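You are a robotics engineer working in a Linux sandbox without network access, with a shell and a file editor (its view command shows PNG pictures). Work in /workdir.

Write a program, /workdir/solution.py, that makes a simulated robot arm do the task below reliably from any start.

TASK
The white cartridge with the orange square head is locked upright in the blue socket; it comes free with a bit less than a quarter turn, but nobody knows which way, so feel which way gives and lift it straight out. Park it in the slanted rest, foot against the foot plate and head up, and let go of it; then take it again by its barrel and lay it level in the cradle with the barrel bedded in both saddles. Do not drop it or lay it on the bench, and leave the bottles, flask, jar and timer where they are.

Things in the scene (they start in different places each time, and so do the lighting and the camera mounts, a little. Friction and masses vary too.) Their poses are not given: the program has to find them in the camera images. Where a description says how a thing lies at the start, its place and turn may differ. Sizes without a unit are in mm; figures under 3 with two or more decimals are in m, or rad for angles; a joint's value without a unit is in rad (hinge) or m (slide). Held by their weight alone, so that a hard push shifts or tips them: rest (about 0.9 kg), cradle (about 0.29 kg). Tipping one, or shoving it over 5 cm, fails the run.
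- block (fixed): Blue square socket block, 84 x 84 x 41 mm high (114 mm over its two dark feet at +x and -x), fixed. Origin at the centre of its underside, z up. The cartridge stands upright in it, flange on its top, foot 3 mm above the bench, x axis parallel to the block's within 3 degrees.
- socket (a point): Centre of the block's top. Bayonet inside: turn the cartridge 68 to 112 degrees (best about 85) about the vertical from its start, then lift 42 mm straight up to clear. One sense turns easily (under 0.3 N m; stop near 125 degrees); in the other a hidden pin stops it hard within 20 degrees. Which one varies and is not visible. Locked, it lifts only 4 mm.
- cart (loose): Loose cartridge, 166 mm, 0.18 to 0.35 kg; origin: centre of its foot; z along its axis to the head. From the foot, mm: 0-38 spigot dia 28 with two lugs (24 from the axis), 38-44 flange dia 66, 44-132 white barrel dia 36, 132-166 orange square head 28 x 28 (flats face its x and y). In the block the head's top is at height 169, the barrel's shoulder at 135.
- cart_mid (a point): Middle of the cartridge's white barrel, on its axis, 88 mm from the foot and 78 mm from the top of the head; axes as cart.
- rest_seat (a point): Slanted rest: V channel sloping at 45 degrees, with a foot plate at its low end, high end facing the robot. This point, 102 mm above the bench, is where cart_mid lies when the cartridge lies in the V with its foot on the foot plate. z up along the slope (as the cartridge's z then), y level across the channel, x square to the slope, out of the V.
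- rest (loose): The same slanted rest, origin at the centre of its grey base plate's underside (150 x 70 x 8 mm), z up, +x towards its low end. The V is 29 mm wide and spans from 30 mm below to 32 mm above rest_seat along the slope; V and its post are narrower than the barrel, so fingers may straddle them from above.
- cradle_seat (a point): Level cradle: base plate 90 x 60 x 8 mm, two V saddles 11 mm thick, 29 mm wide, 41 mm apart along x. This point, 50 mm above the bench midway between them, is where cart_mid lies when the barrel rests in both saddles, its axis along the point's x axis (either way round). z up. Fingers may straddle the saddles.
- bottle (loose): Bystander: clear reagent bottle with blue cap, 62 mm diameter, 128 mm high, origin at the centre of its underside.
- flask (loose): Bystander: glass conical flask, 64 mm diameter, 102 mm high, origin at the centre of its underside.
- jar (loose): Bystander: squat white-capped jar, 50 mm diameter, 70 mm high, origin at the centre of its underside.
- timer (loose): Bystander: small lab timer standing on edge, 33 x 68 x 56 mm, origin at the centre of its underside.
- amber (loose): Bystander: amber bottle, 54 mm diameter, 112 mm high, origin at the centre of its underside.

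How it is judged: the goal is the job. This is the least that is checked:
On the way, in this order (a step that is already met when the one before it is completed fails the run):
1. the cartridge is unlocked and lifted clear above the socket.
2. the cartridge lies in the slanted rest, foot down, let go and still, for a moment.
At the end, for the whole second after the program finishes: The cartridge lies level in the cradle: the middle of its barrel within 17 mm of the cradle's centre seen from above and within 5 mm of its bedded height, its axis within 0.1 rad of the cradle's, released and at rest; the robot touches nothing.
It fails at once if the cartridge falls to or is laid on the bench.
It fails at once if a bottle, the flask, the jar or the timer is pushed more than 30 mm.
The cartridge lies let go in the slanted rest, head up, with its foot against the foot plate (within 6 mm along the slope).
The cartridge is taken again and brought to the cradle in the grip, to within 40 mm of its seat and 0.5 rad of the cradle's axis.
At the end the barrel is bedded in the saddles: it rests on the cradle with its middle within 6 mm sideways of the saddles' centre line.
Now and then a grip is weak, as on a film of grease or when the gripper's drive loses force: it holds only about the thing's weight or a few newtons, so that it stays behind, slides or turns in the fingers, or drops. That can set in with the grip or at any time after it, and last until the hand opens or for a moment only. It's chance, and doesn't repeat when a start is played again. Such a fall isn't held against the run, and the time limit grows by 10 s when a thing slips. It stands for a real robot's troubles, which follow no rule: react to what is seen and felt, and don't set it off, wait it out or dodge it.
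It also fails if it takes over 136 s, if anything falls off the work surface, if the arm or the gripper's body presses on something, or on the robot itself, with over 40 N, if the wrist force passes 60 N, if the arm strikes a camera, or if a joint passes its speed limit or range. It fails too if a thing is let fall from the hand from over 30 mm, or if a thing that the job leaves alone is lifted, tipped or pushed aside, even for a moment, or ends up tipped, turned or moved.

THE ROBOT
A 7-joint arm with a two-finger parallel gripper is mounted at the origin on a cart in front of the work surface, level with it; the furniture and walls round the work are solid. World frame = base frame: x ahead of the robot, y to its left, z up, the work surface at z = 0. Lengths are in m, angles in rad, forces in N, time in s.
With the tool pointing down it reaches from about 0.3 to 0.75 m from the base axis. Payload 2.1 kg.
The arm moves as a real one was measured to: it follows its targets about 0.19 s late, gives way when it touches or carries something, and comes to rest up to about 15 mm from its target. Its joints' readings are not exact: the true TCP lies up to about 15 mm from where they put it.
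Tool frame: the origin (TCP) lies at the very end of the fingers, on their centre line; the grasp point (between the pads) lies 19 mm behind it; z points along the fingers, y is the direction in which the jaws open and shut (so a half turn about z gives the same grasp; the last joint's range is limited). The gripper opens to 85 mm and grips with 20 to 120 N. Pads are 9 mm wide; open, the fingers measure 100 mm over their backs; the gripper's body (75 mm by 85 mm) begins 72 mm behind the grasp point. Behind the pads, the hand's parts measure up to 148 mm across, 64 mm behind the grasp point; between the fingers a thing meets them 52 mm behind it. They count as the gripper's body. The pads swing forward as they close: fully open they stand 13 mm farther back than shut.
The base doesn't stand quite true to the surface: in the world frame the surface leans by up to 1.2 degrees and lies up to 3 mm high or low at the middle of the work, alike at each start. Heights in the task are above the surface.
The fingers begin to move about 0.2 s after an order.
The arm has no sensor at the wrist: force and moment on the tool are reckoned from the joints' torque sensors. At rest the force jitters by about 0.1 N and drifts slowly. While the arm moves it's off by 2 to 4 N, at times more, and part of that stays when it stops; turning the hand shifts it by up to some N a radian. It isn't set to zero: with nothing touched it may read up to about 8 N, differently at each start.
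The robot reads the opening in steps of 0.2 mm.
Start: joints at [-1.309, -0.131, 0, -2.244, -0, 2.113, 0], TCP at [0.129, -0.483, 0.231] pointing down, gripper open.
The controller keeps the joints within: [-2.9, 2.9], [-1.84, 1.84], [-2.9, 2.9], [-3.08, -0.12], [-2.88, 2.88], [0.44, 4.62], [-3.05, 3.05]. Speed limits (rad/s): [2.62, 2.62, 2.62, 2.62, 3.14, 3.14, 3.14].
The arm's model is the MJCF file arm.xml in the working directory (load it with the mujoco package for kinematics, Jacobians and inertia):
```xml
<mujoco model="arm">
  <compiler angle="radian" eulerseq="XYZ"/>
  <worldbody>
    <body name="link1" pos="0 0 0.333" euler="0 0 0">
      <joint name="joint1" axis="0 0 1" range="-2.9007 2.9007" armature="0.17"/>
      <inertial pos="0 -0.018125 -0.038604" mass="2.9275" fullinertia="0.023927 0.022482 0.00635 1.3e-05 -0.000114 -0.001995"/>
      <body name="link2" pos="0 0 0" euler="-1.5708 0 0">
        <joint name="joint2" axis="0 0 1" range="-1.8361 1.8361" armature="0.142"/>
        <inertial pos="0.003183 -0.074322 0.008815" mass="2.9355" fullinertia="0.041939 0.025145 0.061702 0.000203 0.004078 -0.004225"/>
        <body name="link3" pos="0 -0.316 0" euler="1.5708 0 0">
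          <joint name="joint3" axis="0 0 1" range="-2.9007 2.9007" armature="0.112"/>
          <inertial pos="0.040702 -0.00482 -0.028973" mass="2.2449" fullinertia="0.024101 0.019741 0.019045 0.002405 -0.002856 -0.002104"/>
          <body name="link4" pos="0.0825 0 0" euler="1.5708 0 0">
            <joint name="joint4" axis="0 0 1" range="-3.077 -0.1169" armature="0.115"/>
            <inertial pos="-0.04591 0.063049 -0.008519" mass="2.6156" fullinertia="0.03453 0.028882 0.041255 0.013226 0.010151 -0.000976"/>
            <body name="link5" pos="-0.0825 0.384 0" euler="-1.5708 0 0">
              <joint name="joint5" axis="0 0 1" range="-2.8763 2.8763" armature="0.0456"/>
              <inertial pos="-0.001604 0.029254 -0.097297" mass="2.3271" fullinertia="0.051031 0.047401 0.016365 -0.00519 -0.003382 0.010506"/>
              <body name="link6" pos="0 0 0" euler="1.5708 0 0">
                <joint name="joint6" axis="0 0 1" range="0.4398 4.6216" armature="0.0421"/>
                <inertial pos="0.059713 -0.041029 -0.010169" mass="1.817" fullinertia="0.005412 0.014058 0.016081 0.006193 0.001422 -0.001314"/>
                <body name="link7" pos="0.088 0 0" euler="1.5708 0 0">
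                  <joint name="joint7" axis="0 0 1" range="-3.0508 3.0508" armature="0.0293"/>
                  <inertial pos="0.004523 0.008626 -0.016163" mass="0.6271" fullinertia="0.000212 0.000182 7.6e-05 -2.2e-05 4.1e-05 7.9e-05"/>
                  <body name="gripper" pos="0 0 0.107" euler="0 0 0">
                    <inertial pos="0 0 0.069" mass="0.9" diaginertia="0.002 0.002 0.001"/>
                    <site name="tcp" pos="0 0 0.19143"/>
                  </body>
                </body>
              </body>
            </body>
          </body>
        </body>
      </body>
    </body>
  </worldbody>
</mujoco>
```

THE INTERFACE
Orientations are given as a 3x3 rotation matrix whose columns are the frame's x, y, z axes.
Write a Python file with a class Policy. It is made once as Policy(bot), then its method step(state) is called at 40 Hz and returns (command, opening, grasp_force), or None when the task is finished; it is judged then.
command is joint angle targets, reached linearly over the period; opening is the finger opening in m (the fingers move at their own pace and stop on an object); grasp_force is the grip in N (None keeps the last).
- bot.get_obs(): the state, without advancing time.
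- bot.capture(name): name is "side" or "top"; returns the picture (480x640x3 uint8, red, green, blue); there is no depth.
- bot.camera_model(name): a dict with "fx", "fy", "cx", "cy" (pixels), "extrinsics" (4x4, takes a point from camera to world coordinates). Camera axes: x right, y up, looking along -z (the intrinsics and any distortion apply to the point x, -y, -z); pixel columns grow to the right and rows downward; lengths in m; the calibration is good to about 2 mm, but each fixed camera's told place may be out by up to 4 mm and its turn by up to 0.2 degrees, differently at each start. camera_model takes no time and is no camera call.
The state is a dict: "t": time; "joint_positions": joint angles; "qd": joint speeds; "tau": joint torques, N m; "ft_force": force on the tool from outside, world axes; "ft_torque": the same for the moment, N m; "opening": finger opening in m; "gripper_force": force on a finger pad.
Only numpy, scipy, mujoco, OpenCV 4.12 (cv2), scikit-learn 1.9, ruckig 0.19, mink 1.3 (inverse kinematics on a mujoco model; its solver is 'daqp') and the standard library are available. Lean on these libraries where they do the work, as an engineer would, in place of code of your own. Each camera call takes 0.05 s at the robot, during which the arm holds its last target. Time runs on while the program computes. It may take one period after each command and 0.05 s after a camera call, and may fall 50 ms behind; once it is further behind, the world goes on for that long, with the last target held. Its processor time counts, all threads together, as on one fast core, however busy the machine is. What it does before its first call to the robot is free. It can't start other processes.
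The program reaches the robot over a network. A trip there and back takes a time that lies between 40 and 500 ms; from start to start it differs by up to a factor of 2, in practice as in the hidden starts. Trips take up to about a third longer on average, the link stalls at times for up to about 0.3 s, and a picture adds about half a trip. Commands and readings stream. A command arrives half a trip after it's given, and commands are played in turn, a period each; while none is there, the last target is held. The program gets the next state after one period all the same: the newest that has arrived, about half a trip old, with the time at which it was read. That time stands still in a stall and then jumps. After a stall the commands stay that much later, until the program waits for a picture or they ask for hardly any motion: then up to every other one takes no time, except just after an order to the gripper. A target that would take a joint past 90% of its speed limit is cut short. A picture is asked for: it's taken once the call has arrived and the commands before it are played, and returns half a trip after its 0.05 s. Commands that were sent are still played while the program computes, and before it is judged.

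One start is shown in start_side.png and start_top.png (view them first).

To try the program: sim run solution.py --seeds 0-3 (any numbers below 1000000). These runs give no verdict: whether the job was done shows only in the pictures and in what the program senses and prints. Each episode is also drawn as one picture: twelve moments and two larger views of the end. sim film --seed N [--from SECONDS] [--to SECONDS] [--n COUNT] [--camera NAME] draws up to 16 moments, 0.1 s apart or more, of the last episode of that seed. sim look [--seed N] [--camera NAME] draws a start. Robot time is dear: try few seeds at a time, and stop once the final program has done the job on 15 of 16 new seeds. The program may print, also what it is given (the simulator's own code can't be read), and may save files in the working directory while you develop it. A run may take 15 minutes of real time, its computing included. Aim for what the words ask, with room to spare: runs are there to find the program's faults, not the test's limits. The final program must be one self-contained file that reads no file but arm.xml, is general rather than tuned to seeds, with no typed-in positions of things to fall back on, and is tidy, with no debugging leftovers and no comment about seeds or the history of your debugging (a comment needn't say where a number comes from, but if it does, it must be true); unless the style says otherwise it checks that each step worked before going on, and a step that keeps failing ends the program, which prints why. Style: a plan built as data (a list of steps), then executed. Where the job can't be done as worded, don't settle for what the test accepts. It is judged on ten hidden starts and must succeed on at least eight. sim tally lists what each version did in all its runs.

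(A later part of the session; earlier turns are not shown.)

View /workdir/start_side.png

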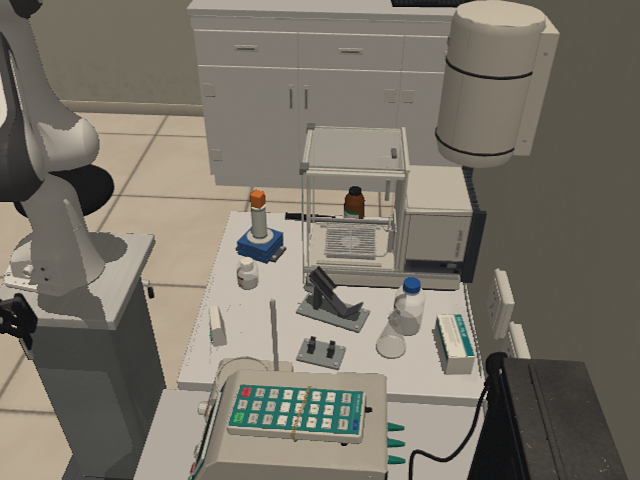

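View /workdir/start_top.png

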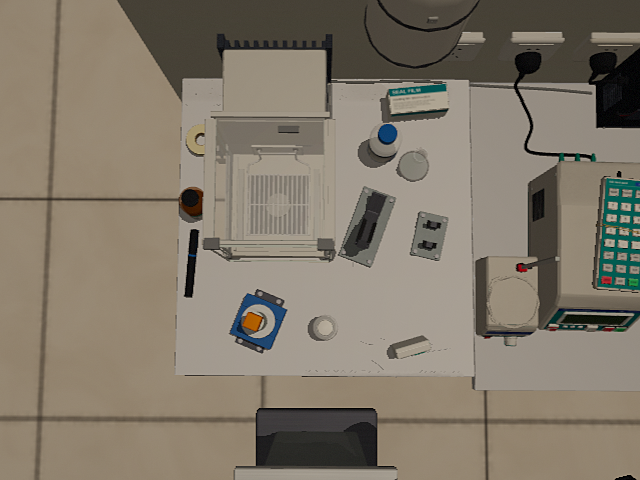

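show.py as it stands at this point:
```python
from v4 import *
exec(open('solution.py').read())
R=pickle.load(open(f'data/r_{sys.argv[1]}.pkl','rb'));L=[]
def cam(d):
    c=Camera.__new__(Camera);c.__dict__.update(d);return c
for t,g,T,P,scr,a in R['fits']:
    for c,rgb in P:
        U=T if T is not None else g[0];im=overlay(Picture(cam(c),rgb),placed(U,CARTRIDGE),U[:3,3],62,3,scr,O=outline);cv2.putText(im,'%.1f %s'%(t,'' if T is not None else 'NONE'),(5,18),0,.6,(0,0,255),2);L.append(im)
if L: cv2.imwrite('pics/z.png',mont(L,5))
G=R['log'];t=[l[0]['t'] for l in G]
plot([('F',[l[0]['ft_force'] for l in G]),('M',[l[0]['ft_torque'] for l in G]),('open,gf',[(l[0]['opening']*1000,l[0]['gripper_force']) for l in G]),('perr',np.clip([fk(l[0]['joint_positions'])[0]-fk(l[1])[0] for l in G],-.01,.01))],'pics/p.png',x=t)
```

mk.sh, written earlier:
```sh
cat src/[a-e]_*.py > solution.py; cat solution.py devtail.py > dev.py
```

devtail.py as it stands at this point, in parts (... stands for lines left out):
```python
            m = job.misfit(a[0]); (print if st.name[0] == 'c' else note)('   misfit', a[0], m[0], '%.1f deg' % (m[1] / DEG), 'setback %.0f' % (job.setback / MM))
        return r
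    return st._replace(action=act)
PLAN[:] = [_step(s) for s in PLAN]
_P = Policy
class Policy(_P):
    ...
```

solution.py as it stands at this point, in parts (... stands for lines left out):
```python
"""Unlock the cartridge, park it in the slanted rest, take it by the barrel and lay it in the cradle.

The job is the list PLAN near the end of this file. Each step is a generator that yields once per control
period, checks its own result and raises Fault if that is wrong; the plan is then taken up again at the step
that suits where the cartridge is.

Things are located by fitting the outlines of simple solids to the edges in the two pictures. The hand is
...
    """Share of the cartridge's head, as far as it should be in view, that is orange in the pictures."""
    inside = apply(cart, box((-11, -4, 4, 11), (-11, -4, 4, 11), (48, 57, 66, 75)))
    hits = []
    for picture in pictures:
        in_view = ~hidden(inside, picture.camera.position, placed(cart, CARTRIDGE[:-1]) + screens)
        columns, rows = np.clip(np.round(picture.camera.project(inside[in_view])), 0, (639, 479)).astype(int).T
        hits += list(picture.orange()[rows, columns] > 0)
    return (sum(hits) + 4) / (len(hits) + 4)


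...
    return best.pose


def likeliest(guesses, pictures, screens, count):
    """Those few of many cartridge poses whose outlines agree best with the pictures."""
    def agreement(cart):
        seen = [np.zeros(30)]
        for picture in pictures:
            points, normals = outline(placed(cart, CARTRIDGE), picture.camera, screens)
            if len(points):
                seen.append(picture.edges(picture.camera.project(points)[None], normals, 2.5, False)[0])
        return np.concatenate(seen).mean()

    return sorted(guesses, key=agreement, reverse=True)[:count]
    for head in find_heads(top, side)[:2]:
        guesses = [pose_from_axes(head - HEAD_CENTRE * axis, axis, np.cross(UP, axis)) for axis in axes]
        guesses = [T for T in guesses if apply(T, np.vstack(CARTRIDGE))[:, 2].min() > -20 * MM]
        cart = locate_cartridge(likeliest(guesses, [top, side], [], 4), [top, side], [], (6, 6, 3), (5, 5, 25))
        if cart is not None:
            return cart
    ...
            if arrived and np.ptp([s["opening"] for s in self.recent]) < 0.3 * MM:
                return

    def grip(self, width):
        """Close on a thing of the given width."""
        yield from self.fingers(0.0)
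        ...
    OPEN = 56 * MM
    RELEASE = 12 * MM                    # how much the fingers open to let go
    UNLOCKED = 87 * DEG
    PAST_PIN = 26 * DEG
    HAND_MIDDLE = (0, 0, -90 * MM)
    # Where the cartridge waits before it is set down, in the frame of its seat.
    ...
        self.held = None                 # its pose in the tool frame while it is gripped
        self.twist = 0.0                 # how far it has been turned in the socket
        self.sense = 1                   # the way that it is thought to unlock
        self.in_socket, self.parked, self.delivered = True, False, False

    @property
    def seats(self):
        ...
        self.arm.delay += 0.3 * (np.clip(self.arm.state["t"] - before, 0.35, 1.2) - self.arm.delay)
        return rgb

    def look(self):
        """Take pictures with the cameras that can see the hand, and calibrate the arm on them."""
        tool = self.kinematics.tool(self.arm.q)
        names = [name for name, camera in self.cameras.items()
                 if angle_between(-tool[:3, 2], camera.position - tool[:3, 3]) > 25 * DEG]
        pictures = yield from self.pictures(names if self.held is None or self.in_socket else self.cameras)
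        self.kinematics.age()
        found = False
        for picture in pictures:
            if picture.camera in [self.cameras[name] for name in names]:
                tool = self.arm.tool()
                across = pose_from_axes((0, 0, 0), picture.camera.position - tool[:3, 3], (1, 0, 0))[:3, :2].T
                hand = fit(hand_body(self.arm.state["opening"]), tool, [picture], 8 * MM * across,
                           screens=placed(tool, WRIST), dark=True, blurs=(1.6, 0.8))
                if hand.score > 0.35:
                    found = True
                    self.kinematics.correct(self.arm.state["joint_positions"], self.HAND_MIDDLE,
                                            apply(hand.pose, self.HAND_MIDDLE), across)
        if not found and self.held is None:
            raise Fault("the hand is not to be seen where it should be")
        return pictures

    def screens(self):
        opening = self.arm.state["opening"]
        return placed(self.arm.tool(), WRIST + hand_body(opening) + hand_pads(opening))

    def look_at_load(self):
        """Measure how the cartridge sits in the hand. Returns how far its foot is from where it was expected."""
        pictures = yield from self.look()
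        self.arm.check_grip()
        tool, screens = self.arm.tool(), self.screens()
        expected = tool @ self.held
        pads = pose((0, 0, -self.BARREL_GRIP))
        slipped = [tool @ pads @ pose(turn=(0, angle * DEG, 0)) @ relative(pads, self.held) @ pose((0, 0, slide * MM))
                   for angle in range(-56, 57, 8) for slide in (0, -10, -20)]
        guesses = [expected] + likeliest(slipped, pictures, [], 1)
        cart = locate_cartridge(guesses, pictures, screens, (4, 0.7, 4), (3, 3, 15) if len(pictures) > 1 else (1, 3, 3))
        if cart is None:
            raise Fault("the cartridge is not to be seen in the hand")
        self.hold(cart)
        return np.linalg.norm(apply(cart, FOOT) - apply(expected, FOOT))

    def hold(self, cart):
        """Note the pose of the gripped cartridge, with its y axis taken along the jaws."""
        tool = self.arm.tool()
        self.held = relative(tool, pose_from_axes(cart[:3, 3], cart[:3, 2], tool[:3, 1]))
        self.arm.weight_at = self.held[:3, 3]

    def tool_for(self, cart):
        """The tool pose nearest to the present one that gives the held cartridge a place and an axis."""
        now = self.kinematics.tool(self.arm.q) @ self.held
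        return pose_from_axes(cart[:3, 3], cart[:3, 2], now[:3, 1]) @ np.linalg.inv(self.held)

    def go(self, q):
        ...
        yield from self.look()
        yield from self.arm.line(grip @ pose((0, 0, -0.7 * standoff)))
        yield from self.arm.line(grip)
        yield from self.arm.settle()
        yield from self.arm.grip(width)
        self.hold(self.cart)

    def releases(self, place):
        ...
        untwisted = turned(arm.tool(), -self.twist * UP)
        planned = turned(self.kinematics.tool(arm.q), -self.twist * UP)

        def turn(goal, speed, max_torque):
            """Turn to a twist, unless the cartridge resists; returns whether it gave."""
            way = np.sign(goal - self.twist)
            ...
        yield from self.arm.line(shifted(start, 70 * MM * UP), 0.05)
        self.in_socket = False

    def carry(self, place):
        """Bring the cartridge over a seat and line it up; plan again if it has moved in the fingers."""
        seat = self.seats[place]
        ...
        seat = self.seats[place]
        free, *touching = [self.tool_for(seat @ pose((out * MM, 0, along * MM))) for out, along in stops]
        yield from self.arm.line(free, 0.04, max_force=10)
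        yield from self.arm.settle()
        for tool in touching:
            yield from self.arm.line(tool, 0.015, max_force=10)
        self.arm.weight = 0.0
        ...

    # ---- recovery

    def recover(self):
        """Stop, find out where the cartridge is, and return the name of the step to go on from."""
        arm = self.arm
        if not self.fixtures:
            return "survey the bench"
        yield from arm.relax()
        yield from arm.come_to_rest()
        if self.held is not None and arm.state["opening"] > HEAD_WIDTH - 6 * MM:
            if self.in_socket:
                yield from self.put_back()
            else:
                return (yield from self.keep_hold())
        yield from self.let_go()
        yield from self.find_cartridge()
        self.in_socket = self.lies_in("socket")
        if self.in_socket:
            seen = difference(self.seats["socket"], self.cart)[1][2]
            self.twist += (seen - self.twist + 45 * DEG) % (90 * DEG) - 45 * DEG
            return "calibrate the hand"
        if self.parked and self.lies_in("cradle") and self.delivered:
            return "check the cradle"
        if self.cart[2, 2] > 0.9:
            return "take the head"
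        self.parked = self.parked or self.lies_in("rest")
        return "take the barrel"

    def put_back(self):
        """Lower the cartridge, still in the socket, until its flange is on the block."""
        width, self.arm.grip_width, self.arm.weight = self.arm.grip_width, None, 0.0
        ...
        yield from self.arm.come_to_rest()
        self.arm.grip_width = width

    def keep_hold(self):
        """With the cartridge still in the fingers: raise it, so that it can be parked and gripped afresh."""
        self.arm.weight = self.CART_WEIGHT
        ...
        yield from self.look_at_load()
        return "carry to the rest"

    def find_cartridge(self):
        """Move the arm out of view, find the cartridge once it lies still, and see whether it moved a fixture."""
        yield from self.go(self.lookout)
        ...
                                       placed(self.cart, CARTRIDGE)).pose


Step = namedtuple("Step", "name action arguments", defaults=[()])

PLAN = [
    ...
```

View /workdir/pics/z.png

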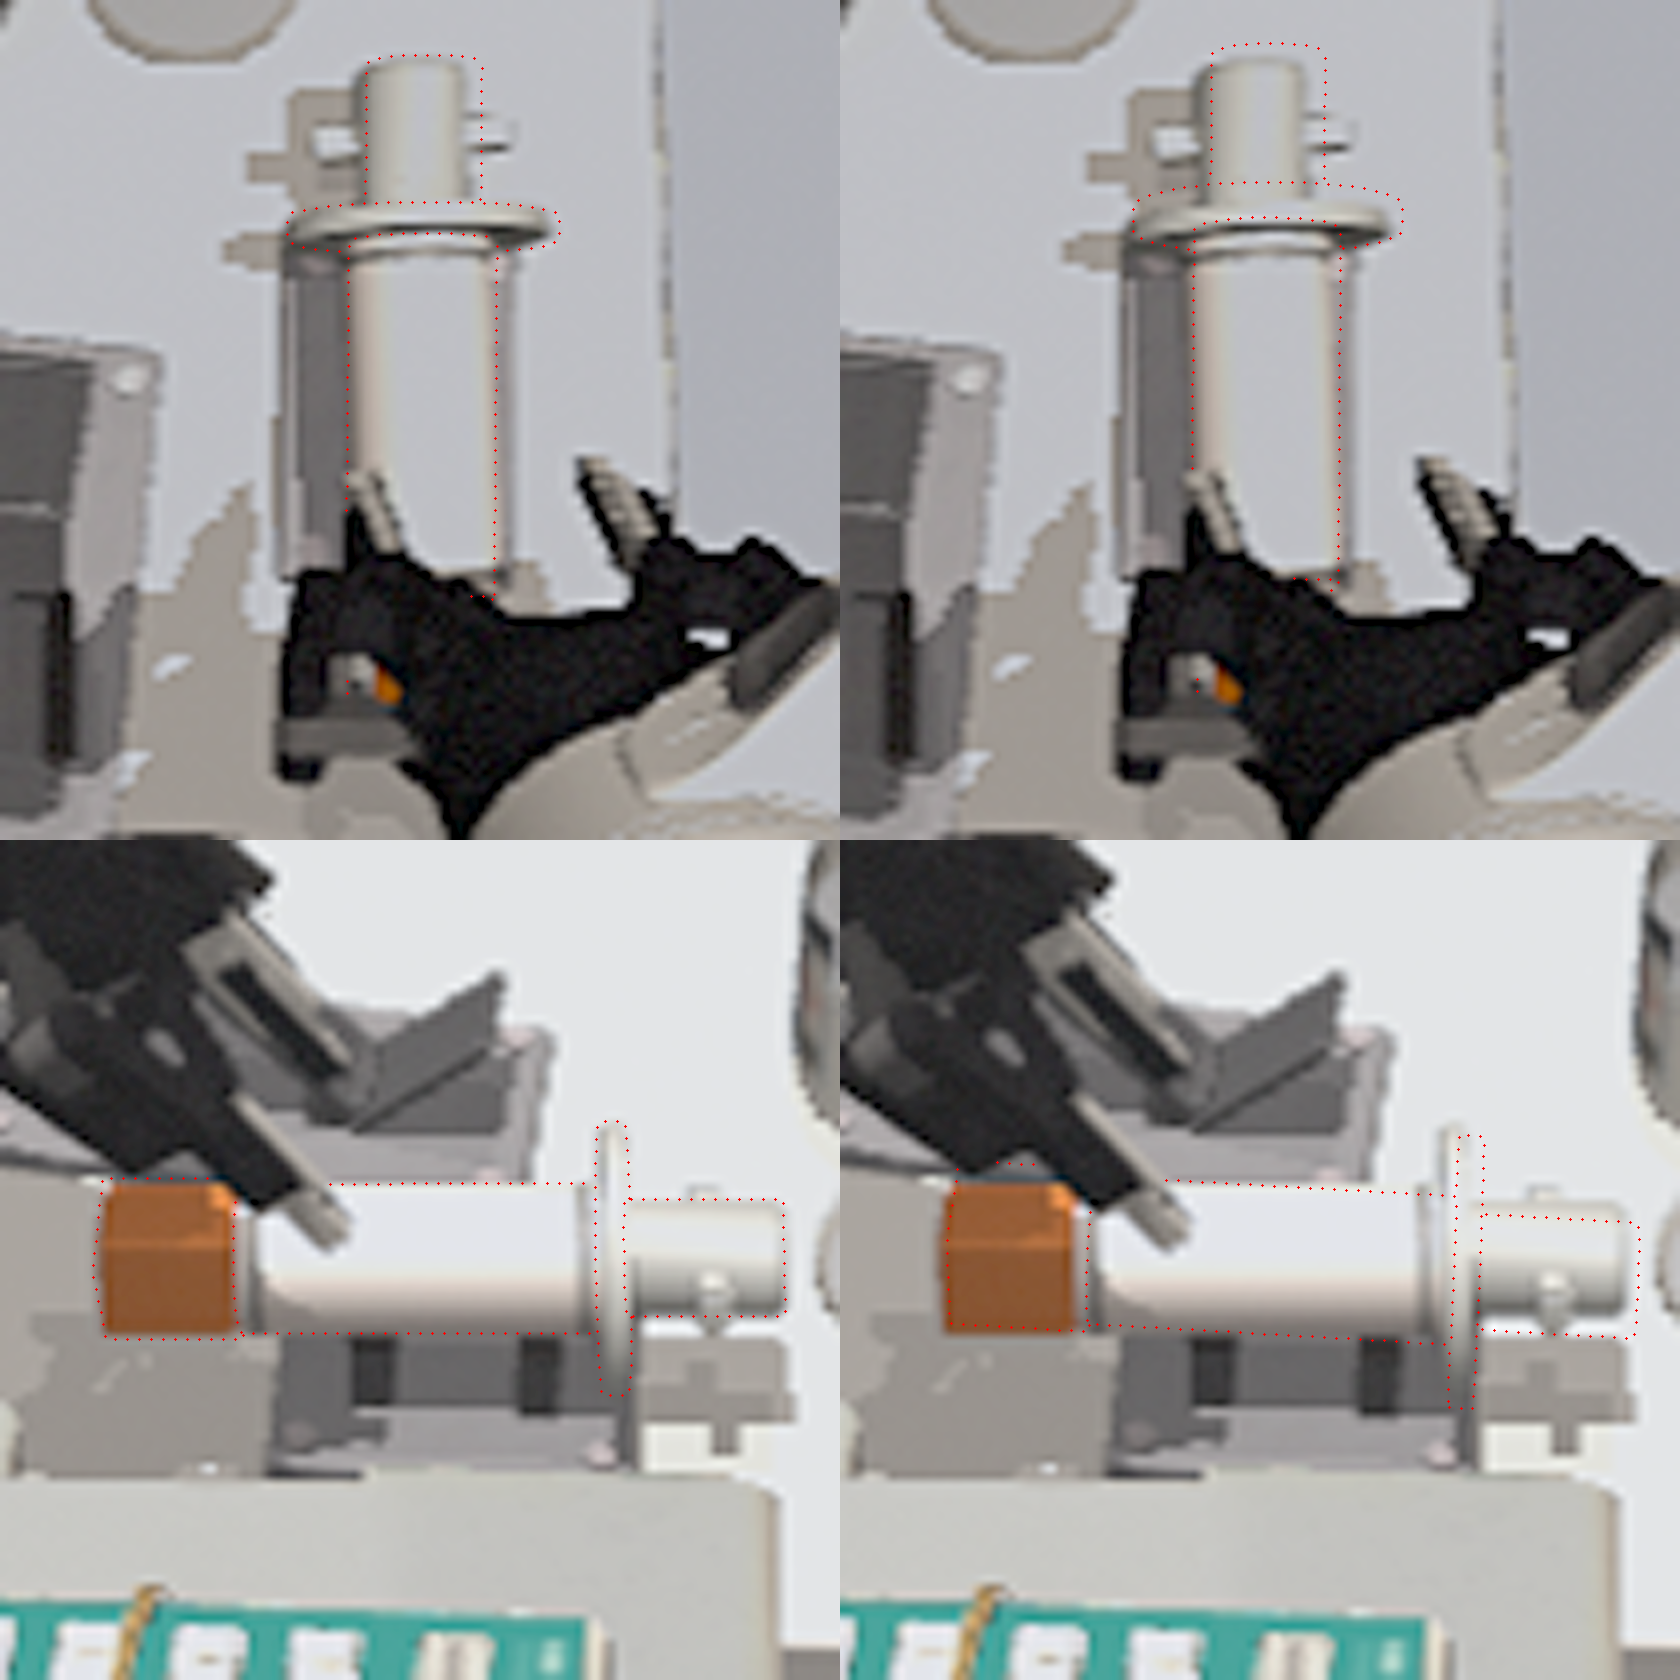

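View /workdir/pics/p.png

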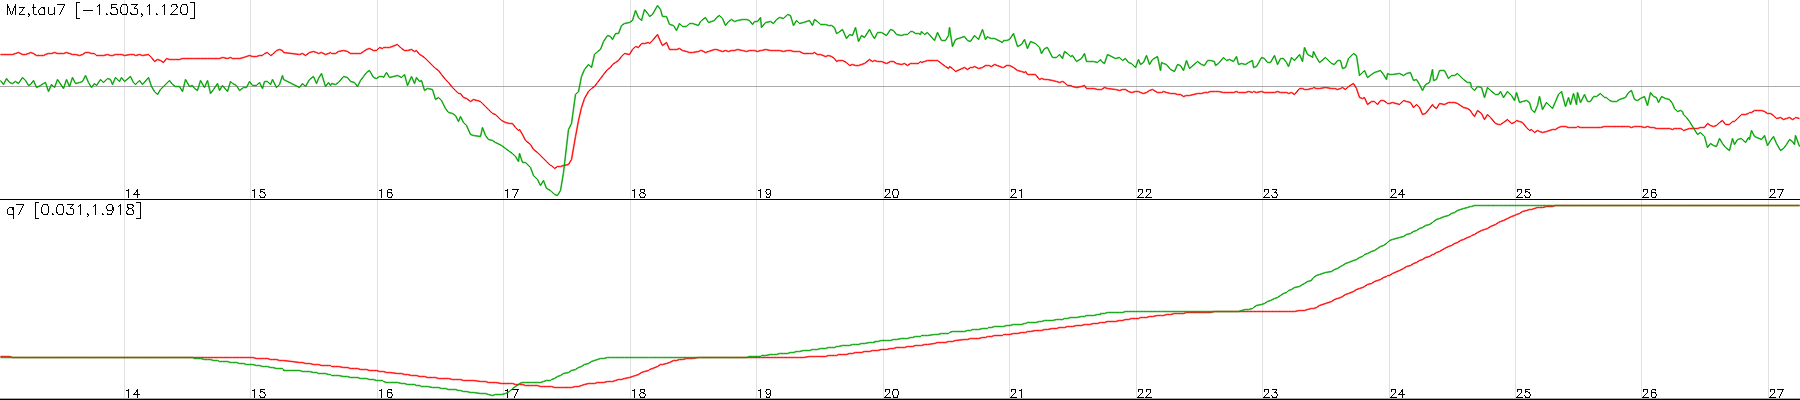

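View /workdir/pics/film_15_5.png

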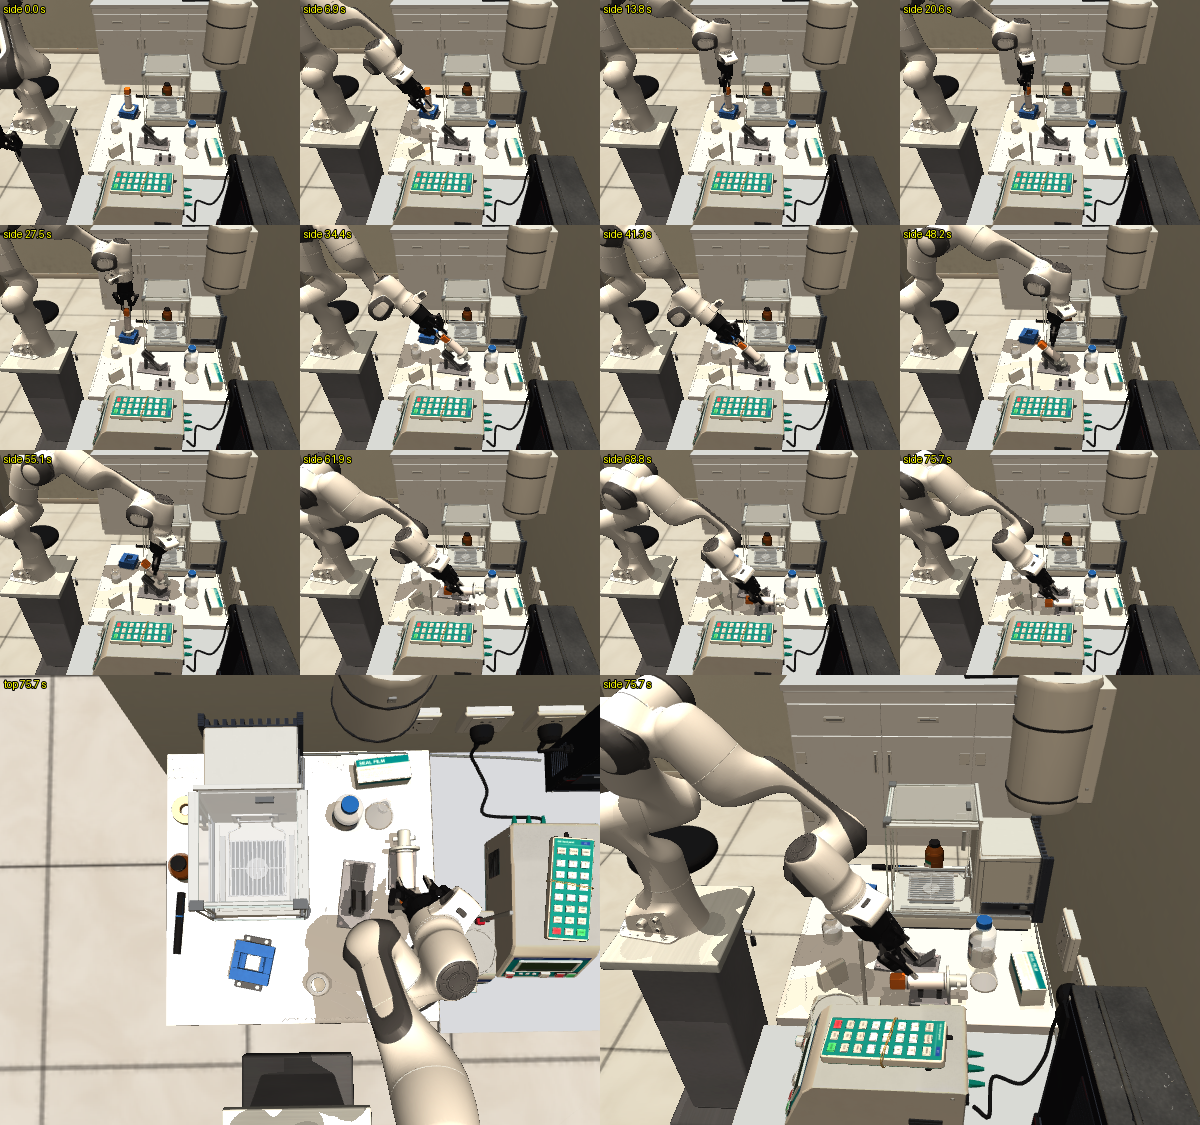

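```bash
cd /workdir; cat > ed.py <<'E'
class Ed:
    def __init__(s,f): s.f=f; s.s=open(f).read()
    def rep(s,a,b):
        assert s.s.count(a)==1,(s.s.count(a),a); s.s=s.s.replace(a,b); open(s.f,'w').write(s.s)
    def cut(s,a,b,new):
        i=s.s.index(a); j=s.s.index(b,i) if b else len(s.s); s.s=s.s[:i]+new+s.s[j:]; open(s.f,'w').write(s.s)
G,V,A,J=[Ed('src/'+f+'.py') for f in('a_geom','c_vision','d_arm','e_job')]
E
python - <<'E'
from ed import *
J.cut("    def look(self)","    def screens",'''    def look(self):
        """Take pictures with the cameras that can see the hand, and calibrate the arm on them."""
        tool = self.kinematics.tool(self.arm.q)
        pictures = yield from self.pictures([name for name, camera in self.cameras.items()
                                             if angle_between(-tool[:3, 2], camera.position - tool[:3, 3]) > 25 * DEG])
        self.kinematics.age()
        found = False
        for picture in pictures:
            tool = self.arm.tool()
            across = pose_from_axes((0, 0, 0), picture.camera.position - tool[:3, 3], (1, 0, 0))[:3, :2].T
            hand = fit(hand_body(self.arm.state["opening"]), tool, [picture], 8 * MM * across,
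                       screens=placed(tool, WRIST), dark=True, blurs=(1.6, 0.8))
            if hand.score > 0.35:
                found |= self.kinematics.correct(self.arm.state["joint_positions"], self.HAND_MIDDLE,
                                                 apply(hand.pose, self.HAND_MIDDLE), across)
        if not found and self.held is None:
            raise Fault("the hand is not to be seen where it should be")
        return pictures

''')
J.cut("    def screens","    def hold(",'''    def screens(self):
        """The parts of the robot that may hide the cartridge."""
        opening, balls = self.arm.state["opening"], self.kinematics.balls(self.arm.state["joint_positions"])
        round_part = unit(np.vstack([cylinder(1, (-1, 0, 1), sides=8), UP, -UP]))
        return (placed(self.arm.tool(), WRIST + hand_body(opening) + hand_pads(opening))
                + [ball[:3] + ball[3] * round_part for ball in balls])

    def look_at_load(self):
        """Measure how the cartridge sits in the hand. Returns how far its foot is from where it was expected.

        It can slide and pivot between the pads, but its axis stays in the plane midway between them.
        """
        pictures = yield from self.look()
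        self.arm.check_grip()
        tool, before = self.arm.tool(), self.held
        centred = pose_from_axes(before[:3, 3] * (1, 0, 1), before[:3, 2] * (1, 0, 1), (0, 1, 0))
        pads = pose((0, 0, -self.BARREL_GRIP))
        pivots, shift, turn = range(-56, 57, 8), (3, 0.4, 4), (0.3, 3, 20)
        if self.in_socket:
            pivots, shift, turn = [0], (0.3, 0.4, 4), (0.3, 0.3, 3)
        slipped = [tool @ pads @ pose(turn=(0, pivot * DEG, 0)) @ relative(pads, centred) @ pose((0, 0, slide * MM))
                   for pivot in pivots for slide in (0, -10, -20)]
        guesses = [tool @ centred] + likeliest(slipped, pictures, 1)
        cart = locate_cartridge(guesses, pictures, self.screens(), shift, turn)
        if cart is None:
            raise Fault("the cartridge is not to be seen in the hand")
        self.hold(cart)
        return np.linalg.norm(apply(self.held, FOOT) - apply(before, FOOT))

''')
V.rep("def likeliest(guesses, pictures, screens, count)","def likeliest(guesses, pictures, count)")
V.cut("        seen = [np.zeros(30)]","        return np.concatenate(seen)",'''        seen = []
        for picture in pictures:
            points, normals = outline(placed(cart, CARTRIDGE), picture.camera)
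            seen.append(picture.edges(picture.camera.project(points)[None], normals, 2.5, False)[0])
''')
V.rep("likeliest(guesses, [top, side], [], 4)","likeliest(guesses, [top, side], 4)")
J.cut("        def turn(goal","    def carry(",'''        def gives(goal, speed, max_rise):
            """Turn to a twist, unless the torque rises steeply. (Its reading drifts as the hand turns.)"""
            way, torques = np.sign(goal - self.twist), deque(maxlen=round(1 / PERIOD))

            def resists():
                self.twist = difference(untwisted, arm.tool())[1][2]
                torques.append(-way * arm.wrench()[5])
                return torques[-1] - min(torques) > max_rise

            if (yield from arm.line(turned(planned, goal * UP), turn_speed=speed, until=resists)):
                yield from arm.relax()
            yield from arm.come_to_rest()
            arm.check_grip()
            return not resists() and abs(goal - self.twist) < 4 * DEG

        for _ in range(2):
            if self.sense * self.twist < -5 * DEG:
                yield from gives(0, 35 * DEG, np.inf)
            if self.sense * self.twist > self.PAST_PIN or (yield from gives(self.sense * self.PAST_PIN, 10 * DEG, 0.8)):
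                break
            self.sense = -self.sense
        else:
            raise Fault("the cartridge turns neither way")
        yield from gives(self.sense * self.UNLOCKED, 35 * DEG, 1.5)
        if abs(self.sense * self.twist - self.UNLOCKED) > 10 * DEG:
            raise Fault(f"the cartridge stopped turning at {self.twist / DEG:.0f} degrees")

    def lift_out(self):
        """Lift straight up, checking while the spigot is still in the socket that the cartridge comes along."""
        start = self.kinematics.tool(self.arm.q)
        self.arm.weight = self.CART_WEIGHT
        yield from self.arm.line(shifted(start, 22 * MM * UP), 0.025)
        if (yield from self.look_at_load()) > 7 * MM or not self.arm.grips_firmly():
            raise Fault("the grip does not hold the cartridge")
        if self.arm.tool()[2, 3] < start[2, 3] + 12 * MM:
            raise Fault("the cartridge is still locked")
        yield from self.arm.line(shifted(start, 70 * MM * UP), 0.05)
        self.in_socket = False

''')
J.rep("PAST_PIN = 26","PAST_PIN = 30")
J.rep('''        yield from self.arm.settle()
        for tool in touching''','''        yield from self.arm.settle()
        self.delivered = place == "cradle"
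        for tool in touching''')
J.rep("        self.in_socket, self.parked, self.delivered = True, False, False\n",'''        self.in_socket = True
        self.parked = False              # it has lain in the rest
        self.delivered = False           # it has been brought to the cradle in the grip
''')
J.cut("    def recover","    def put_back",'''    def recover(self):
        """Stop, find out where the cartridge is, and return the steps that are left to do from there."""
        if not self.fixtures:
            return PLAN
        yield from self.arm.relax()
        yield from self.arm.come_to_rest()
        if self.held is not None and self.arm.state["opening"] > HEAD_WIDTH - 6 * MM:
            if self.in_socket:
                yield from self.put_back()
            else:
                steady = (yield from self.raise_load()) < 10 * MM
                return LAY if steady and self.parked and self.releases("cradle") else PARK + PICK_UP + LAY
        yield from self.let_go()
        yield from self.find_cartridge()
        self.in_socket = self.lies_in("socket")
        self.parked = self.parked or self.lies_in("rest")
        if self.in_socket:
            seen = difference(self.seats["socket"], self.cart)[1][2]
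            self.twist += (seen - self.twist + 45 * DEG) % (90 * DEG) - 45 * DEG
            return UNLOCK + PARK + PICK_UP + LAY
        if self.delivered and self.lies_in("cradle"):
            return []
        if angle_between(self.cart[:3, 2], UP) < 25 * DEG:
            return PICK_UPRIGHT + PARK + PICK_UP + LAY
        return PICK_UP + LAY if self.parked else PICK_UP + PARK + PICK_UP + LAY

''')
J.cut("    def keep_hold","    def find_cart",'''    def raise_load(self):
        """Raise the cartridge off whatever it touches. Returns how far it has moved in the fingers."""
        self.arm.weight = self.CART_WEIGHT
        yield from self.arm.line(shifted(self.arm.tool(), 20 * MM * UP))
        return (yield from self.look_at_load())

''')
J.cut("Step = named","class Policy",'''# ---------------------------------------------------------------- the plan

Step = namedtuple("Step", "name action arguments", defaults=[()])

PREPARE = [Step("survey the bench", Job.survey),
           Step("calibrate the hand", Job.show_hand)]
UNLOCK = [Step("take the head", Job.take_head),
          Step("unlock", Job.unlock),
          Step("lift out of the socket", Job.lift_out)]
PARK = [Step("carry to the rest", Job.carry, ("rest",)),
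        Step("set down in the rest", Job.set_down, ("rest", [(8, 6), (3, -2), (-1, -2)])),
        Step("let go in the rest", Job.let_go),
        Step("check the rest", Job.check_lies_in, ("rest",))]
PICK_UP = [Step("take the barrel", Job.take_barrel),
           Step("lift by the barrel", Job.lift_off)]
LAY = [Step("carry to the cradle", Job.carry, ("cradle",)),
       Step("set down in the cradle", Job.set_down, ("cradle", [(14, 0), (-1, 0)])),
       Step("let go in the cradle", Job.let_go),
       Step("check the cradle", Job.check_lies_in, ("cradle",))]
PLAN = PREPARE + UNLOCK + PARK + PICK_UP + LAY

# Only used after a fault.
RECOVER = Step("recover", Job.recover)
PICK_UPRIGHT = [Step("take the head", Job.take_head),
                Step("lift by the head", Job.lift_off)]
MAX_FAULTS = 3


def execute(plan, job):
    """Run the steps in turn. A fault leads to RECOVER, whose result replaces the rest of the plan."""
    steps, faults = deque(plan), Counter()
    while steps:
        step = steps.popleft()
        try:
            result = yield from step.action(job, *step.arguments)
        except Fault as fault:
            print(f"{job.arm.state['t']:.1f} s, {step.name}: {fault}")
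            faults[step.name] += 1
            if faults[step.name] >= MAX_FAULTS:
                print(f"giving up: '{step.name}' has failed {MAX_FAULTS} times")
                yield from job.arm.relax()
                return
            steps = deque([RECOVER])
        else:
            if step is RECOVER:
                steps = deque(result)
    print("done: the cartridge lies in the cradle")


''')
A.cut("    def grip(self",None,'''    def grips_firmly(self):
        return self.state["gripper_force"] > self.GRIP_FORCE / 2

    def grip(self, width):
        """Close on a supported thing of the given width; once more if the grip feels weak."""
        yield from self.fingers(0.0)
        if not self.grips_firmly():
            yield from self.fingers(width + 12 * MM)
            yield from self.fingers(0.0)
        self.grip_width = width
        self.check_grip()

''')
G.rep('''raises Fault if that is wrong; the plan is then taken up again at the step
that suits where the cartridge is.''','''raises Fault if that is wrong; the rest of the plan is then replaced by the
steps that suit where the cartridge is found to be.''')
d=Ed('devtail.py');d.rep("PLAN[:] = [_step(s) for s in PLAN]","for _L in (PLAN, UNLOCK, PARK, PICK_UP, LAY, PICK_UPRIGHT): _L[:] = [_step(s) for s in _L]\nRECOVER = _step(RECOVER)")
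E
sh mk.sh; time sim run dev.py --seeds 8-11; cat data/r_45499.txt; python show.py 45499
```

View /workdir/pics/z.png

```text
seed 8: ran (9.03 s, 1.74 s of it while the program computed)
  peaks (forces smoothed over 0.04 s; joint_speed as a share of its limit): {'wrist_N': 1.36, 'joint_speed': 0.3}
  printed:
    Traceback (most recent call last):
      File "/workdir/dev.py", line 1242, in step
        try: r = _P.step(s, state)
                 ~~~~~~~^^^^^^^^^^
      File "/workdir/dev.py", line 1189, in step
        next(self.run)
        ~~~~^^^^^^^^^^
      File "/workdir/dev.py", line 1165, in execute
        result = yield from step.action(job, *step.arguments)
                 ^^^^^^^^^^^^^^^^^^^^^^^^^^^^^^^^^^^^^^^^^^^^
      File "/workdir/dev.py", line 1231, in act
        r = yield from st.action(job, *a)
            ^^^^^^^^^^^^^^^^^^^^^^^^^^^^^
      File "/workdir/dev.py", line 948, in show_hand
        yield from self.look()
      File "/workdir/dev.py", line 826, in look
        found |= self.kinematics.correct(self.arm.state["joint_positions"], self.HAND_MIDDLE,
    TypeError: unsupported operand type(s) for |=: 'bool' and 'NoneType'
    
    key 45753
seed 9: ran (8.06 s, 1.54 s of it while the program computed)
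  peaks (forces smoothed over 0.04 s; joint_speed as a share of its limit): {'wrist_N': 1.21, 'joint_speed': 0.29}
  printed:
    Traceback (most recent call last):
      File "/workdir/dev.py", line 1242, in step
        try: r = _P.step(s, state)
                 ~~~~~~~^^^^^^^^^^
      File "/workdir/dev.py", line 1189, in step
        next(self.run)
        ~~~~^^^^^^^^^^
      File "/workdir/dev.py", line 1165, in execute
        result = yield from step.action(job, *step.arguments)
                 ^^^^^^^^^^^^^^^^^^^^^^^^^^^^^^^^^^^^^^^^^^^^
      File "/workdir/dev.py", line 1231, in act
        r = yield from st.action(job, *a)
            ^^^^^^^^^^^^^^^^^^^^^^^^^^^^^
      File "/workdir/dev.py", line 948, in show_hand
        yield from self.look()
      File "/workdir/dev.py", line 826, in look
        found |= self.kinematics.correct(self.arm.state["joint_positions"], self.HAND_MIDDLE,
    TypeError: unsupported operand type(s) for |=: 'bool' and 'NoneType'
    
    key 45499
seed 10: ran (8.45 s, 1.67 s of it while the program computed)
  peaks (forces smoothed over 0.04 s; joint_speed as a share of its limit): {'wrist_N': 2.07, 'joint_speed': 0.29}
  printed:
    Traceback (most recent call last):
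      File "/workdir/dev.py", line 1242, in step
        try: r = _P.step(s, state)
                 ~~~~~~~^^^^^^^^^^
      File "/workdir/dev.py", line 1189, in step
        next(self.run)
        ~~~~^^^^^^^^^^
      File "/workdir/dev.py", line 1165, in execute
        result = yield from step.action(job, *step.arguments)
                 ^^^^^^^^^^^^^^^^^^^^^^^^^^^^^^^^^^^^^^^^^^^^
      File "/workdir/dev.py", line 1231, in act
        r = yield from st.action(job, *a)
            ^^^^^^^^^^^^^^^^^^^^^^^^^^^^^
      File "/workdir/dev.py", line 948, in show_hand
        yield from self.look()
      File "/workdir/dev.py", line 826, in look
        found |= self.kinematics.correct(self.arm.state["joint_positions"], self.HAND_MIDDLE,
    TypeError: unsupported operand type(s) for |=: 'bool' and 'NoneType'
    
    key 47116
seed 11: ran (8.87 s, 1.69 s of it while the program computed)
  peaks (forces smoothed over 0.04 s; joint_speed as a share of its limit): {'wrist_N': 1.64, 'joint_speed': 0.3}
  printed:
    Traceback (most recent call last):
      File "/workdir/dev.py", line 1242, in step
        try: r = _P.step(s, state)
                 ~~~~~~~^^^^^^^^^^
      File "/workdir/dev.py", line 1189, in step
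        next(self.run)
        ~~~~^^^^^^^^^^
      File "/workdir/dev.py", line 1165, in execute
        result = yield from step.action(job, *step.arguments)
                 ^^^^^^^^^^^^^^^^^^^^^^^^^^^^^^^^^^^^^^^^^^^^
      File "/workdir/dev.py", line 1231, in act
        r = yield from st.action(job, *a)
            ^^^^^^^^^^^^^^^^^^^^^^^^^^^^^
      File "/workdir/dev.py", line 948, in show_hand
        yield from self.look()
      File "/workdir/dev.py", line 826, in look
        found |= self.kinematics.correct(self.arm.state["joint_positions"], self.HAND_MIDDLE,
    TypeError: unsupported operand type(s) for |=: 'bool' and 'NoneType'
    
    key 46048
seed 8 drawn, picture: /workdir/pics/film_19_8.png
seed 9 drawn, picture: /workdir/pics/film_19_9.png
seed 10 drawn, picture: /workdir/pics/film_19_10.png
seed 11 drawn, picture: /workdir/pics/film_19_11.png
4 run
   0.0 STEP survey the bench
   1.2 STEP calibrate the hand
   1.2    choose 0.10 -0.31 -0.30 -2.81 0.42 3.07 -0.63 z [ 55.2   0.  -83.4] clear 74
   1.2    route clear 63
   6.5    fit hand 1 [ 1.5  0.9 -0. ] [0. 0. 0.] 0.63
   6.5 >>> Traceback (most recent call last):
  File "/workdir/dev.py", line 1242, in step
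    try: r = _P.step(s, state)
             ~~~~~~~^^^^^^^^^^
  File "/workdir/dev.py", line 1189, in step
    next(self.run)
    ~~~~^^^^^^^^^^
  File "/workdir/dev.py", line 1165, in execute
    result = yield from step.action(job, *step.arguments)
             ^^^^^^^^^^^^^^^^^^^^^^^^^^^^^^^^^^^^^^^^^^^^
  File "/workdir/dev.py", line 1231, in act
    r = yield from st.action(job, *a)
        ^^^^^^^^^^^^^^^^^^^^^^^^^^^^^
  File "/workdir/dev.py", line 948, in show_hand
    yield from self.look()
  File "/workdir/dev.py", line 826, in look
    found |= self.kinematics.correct(self.arm.state["joint_positions"], self.HAND_MIDDLE,
                                     apply(hand.pose, self.HAND_MIDDLE), across)
TypeError: unsupported operand type(s) for |=: 'bool' and 'NoneType'


real	2m0.644s
user	0m0.052s
sys	0m0.024s
```

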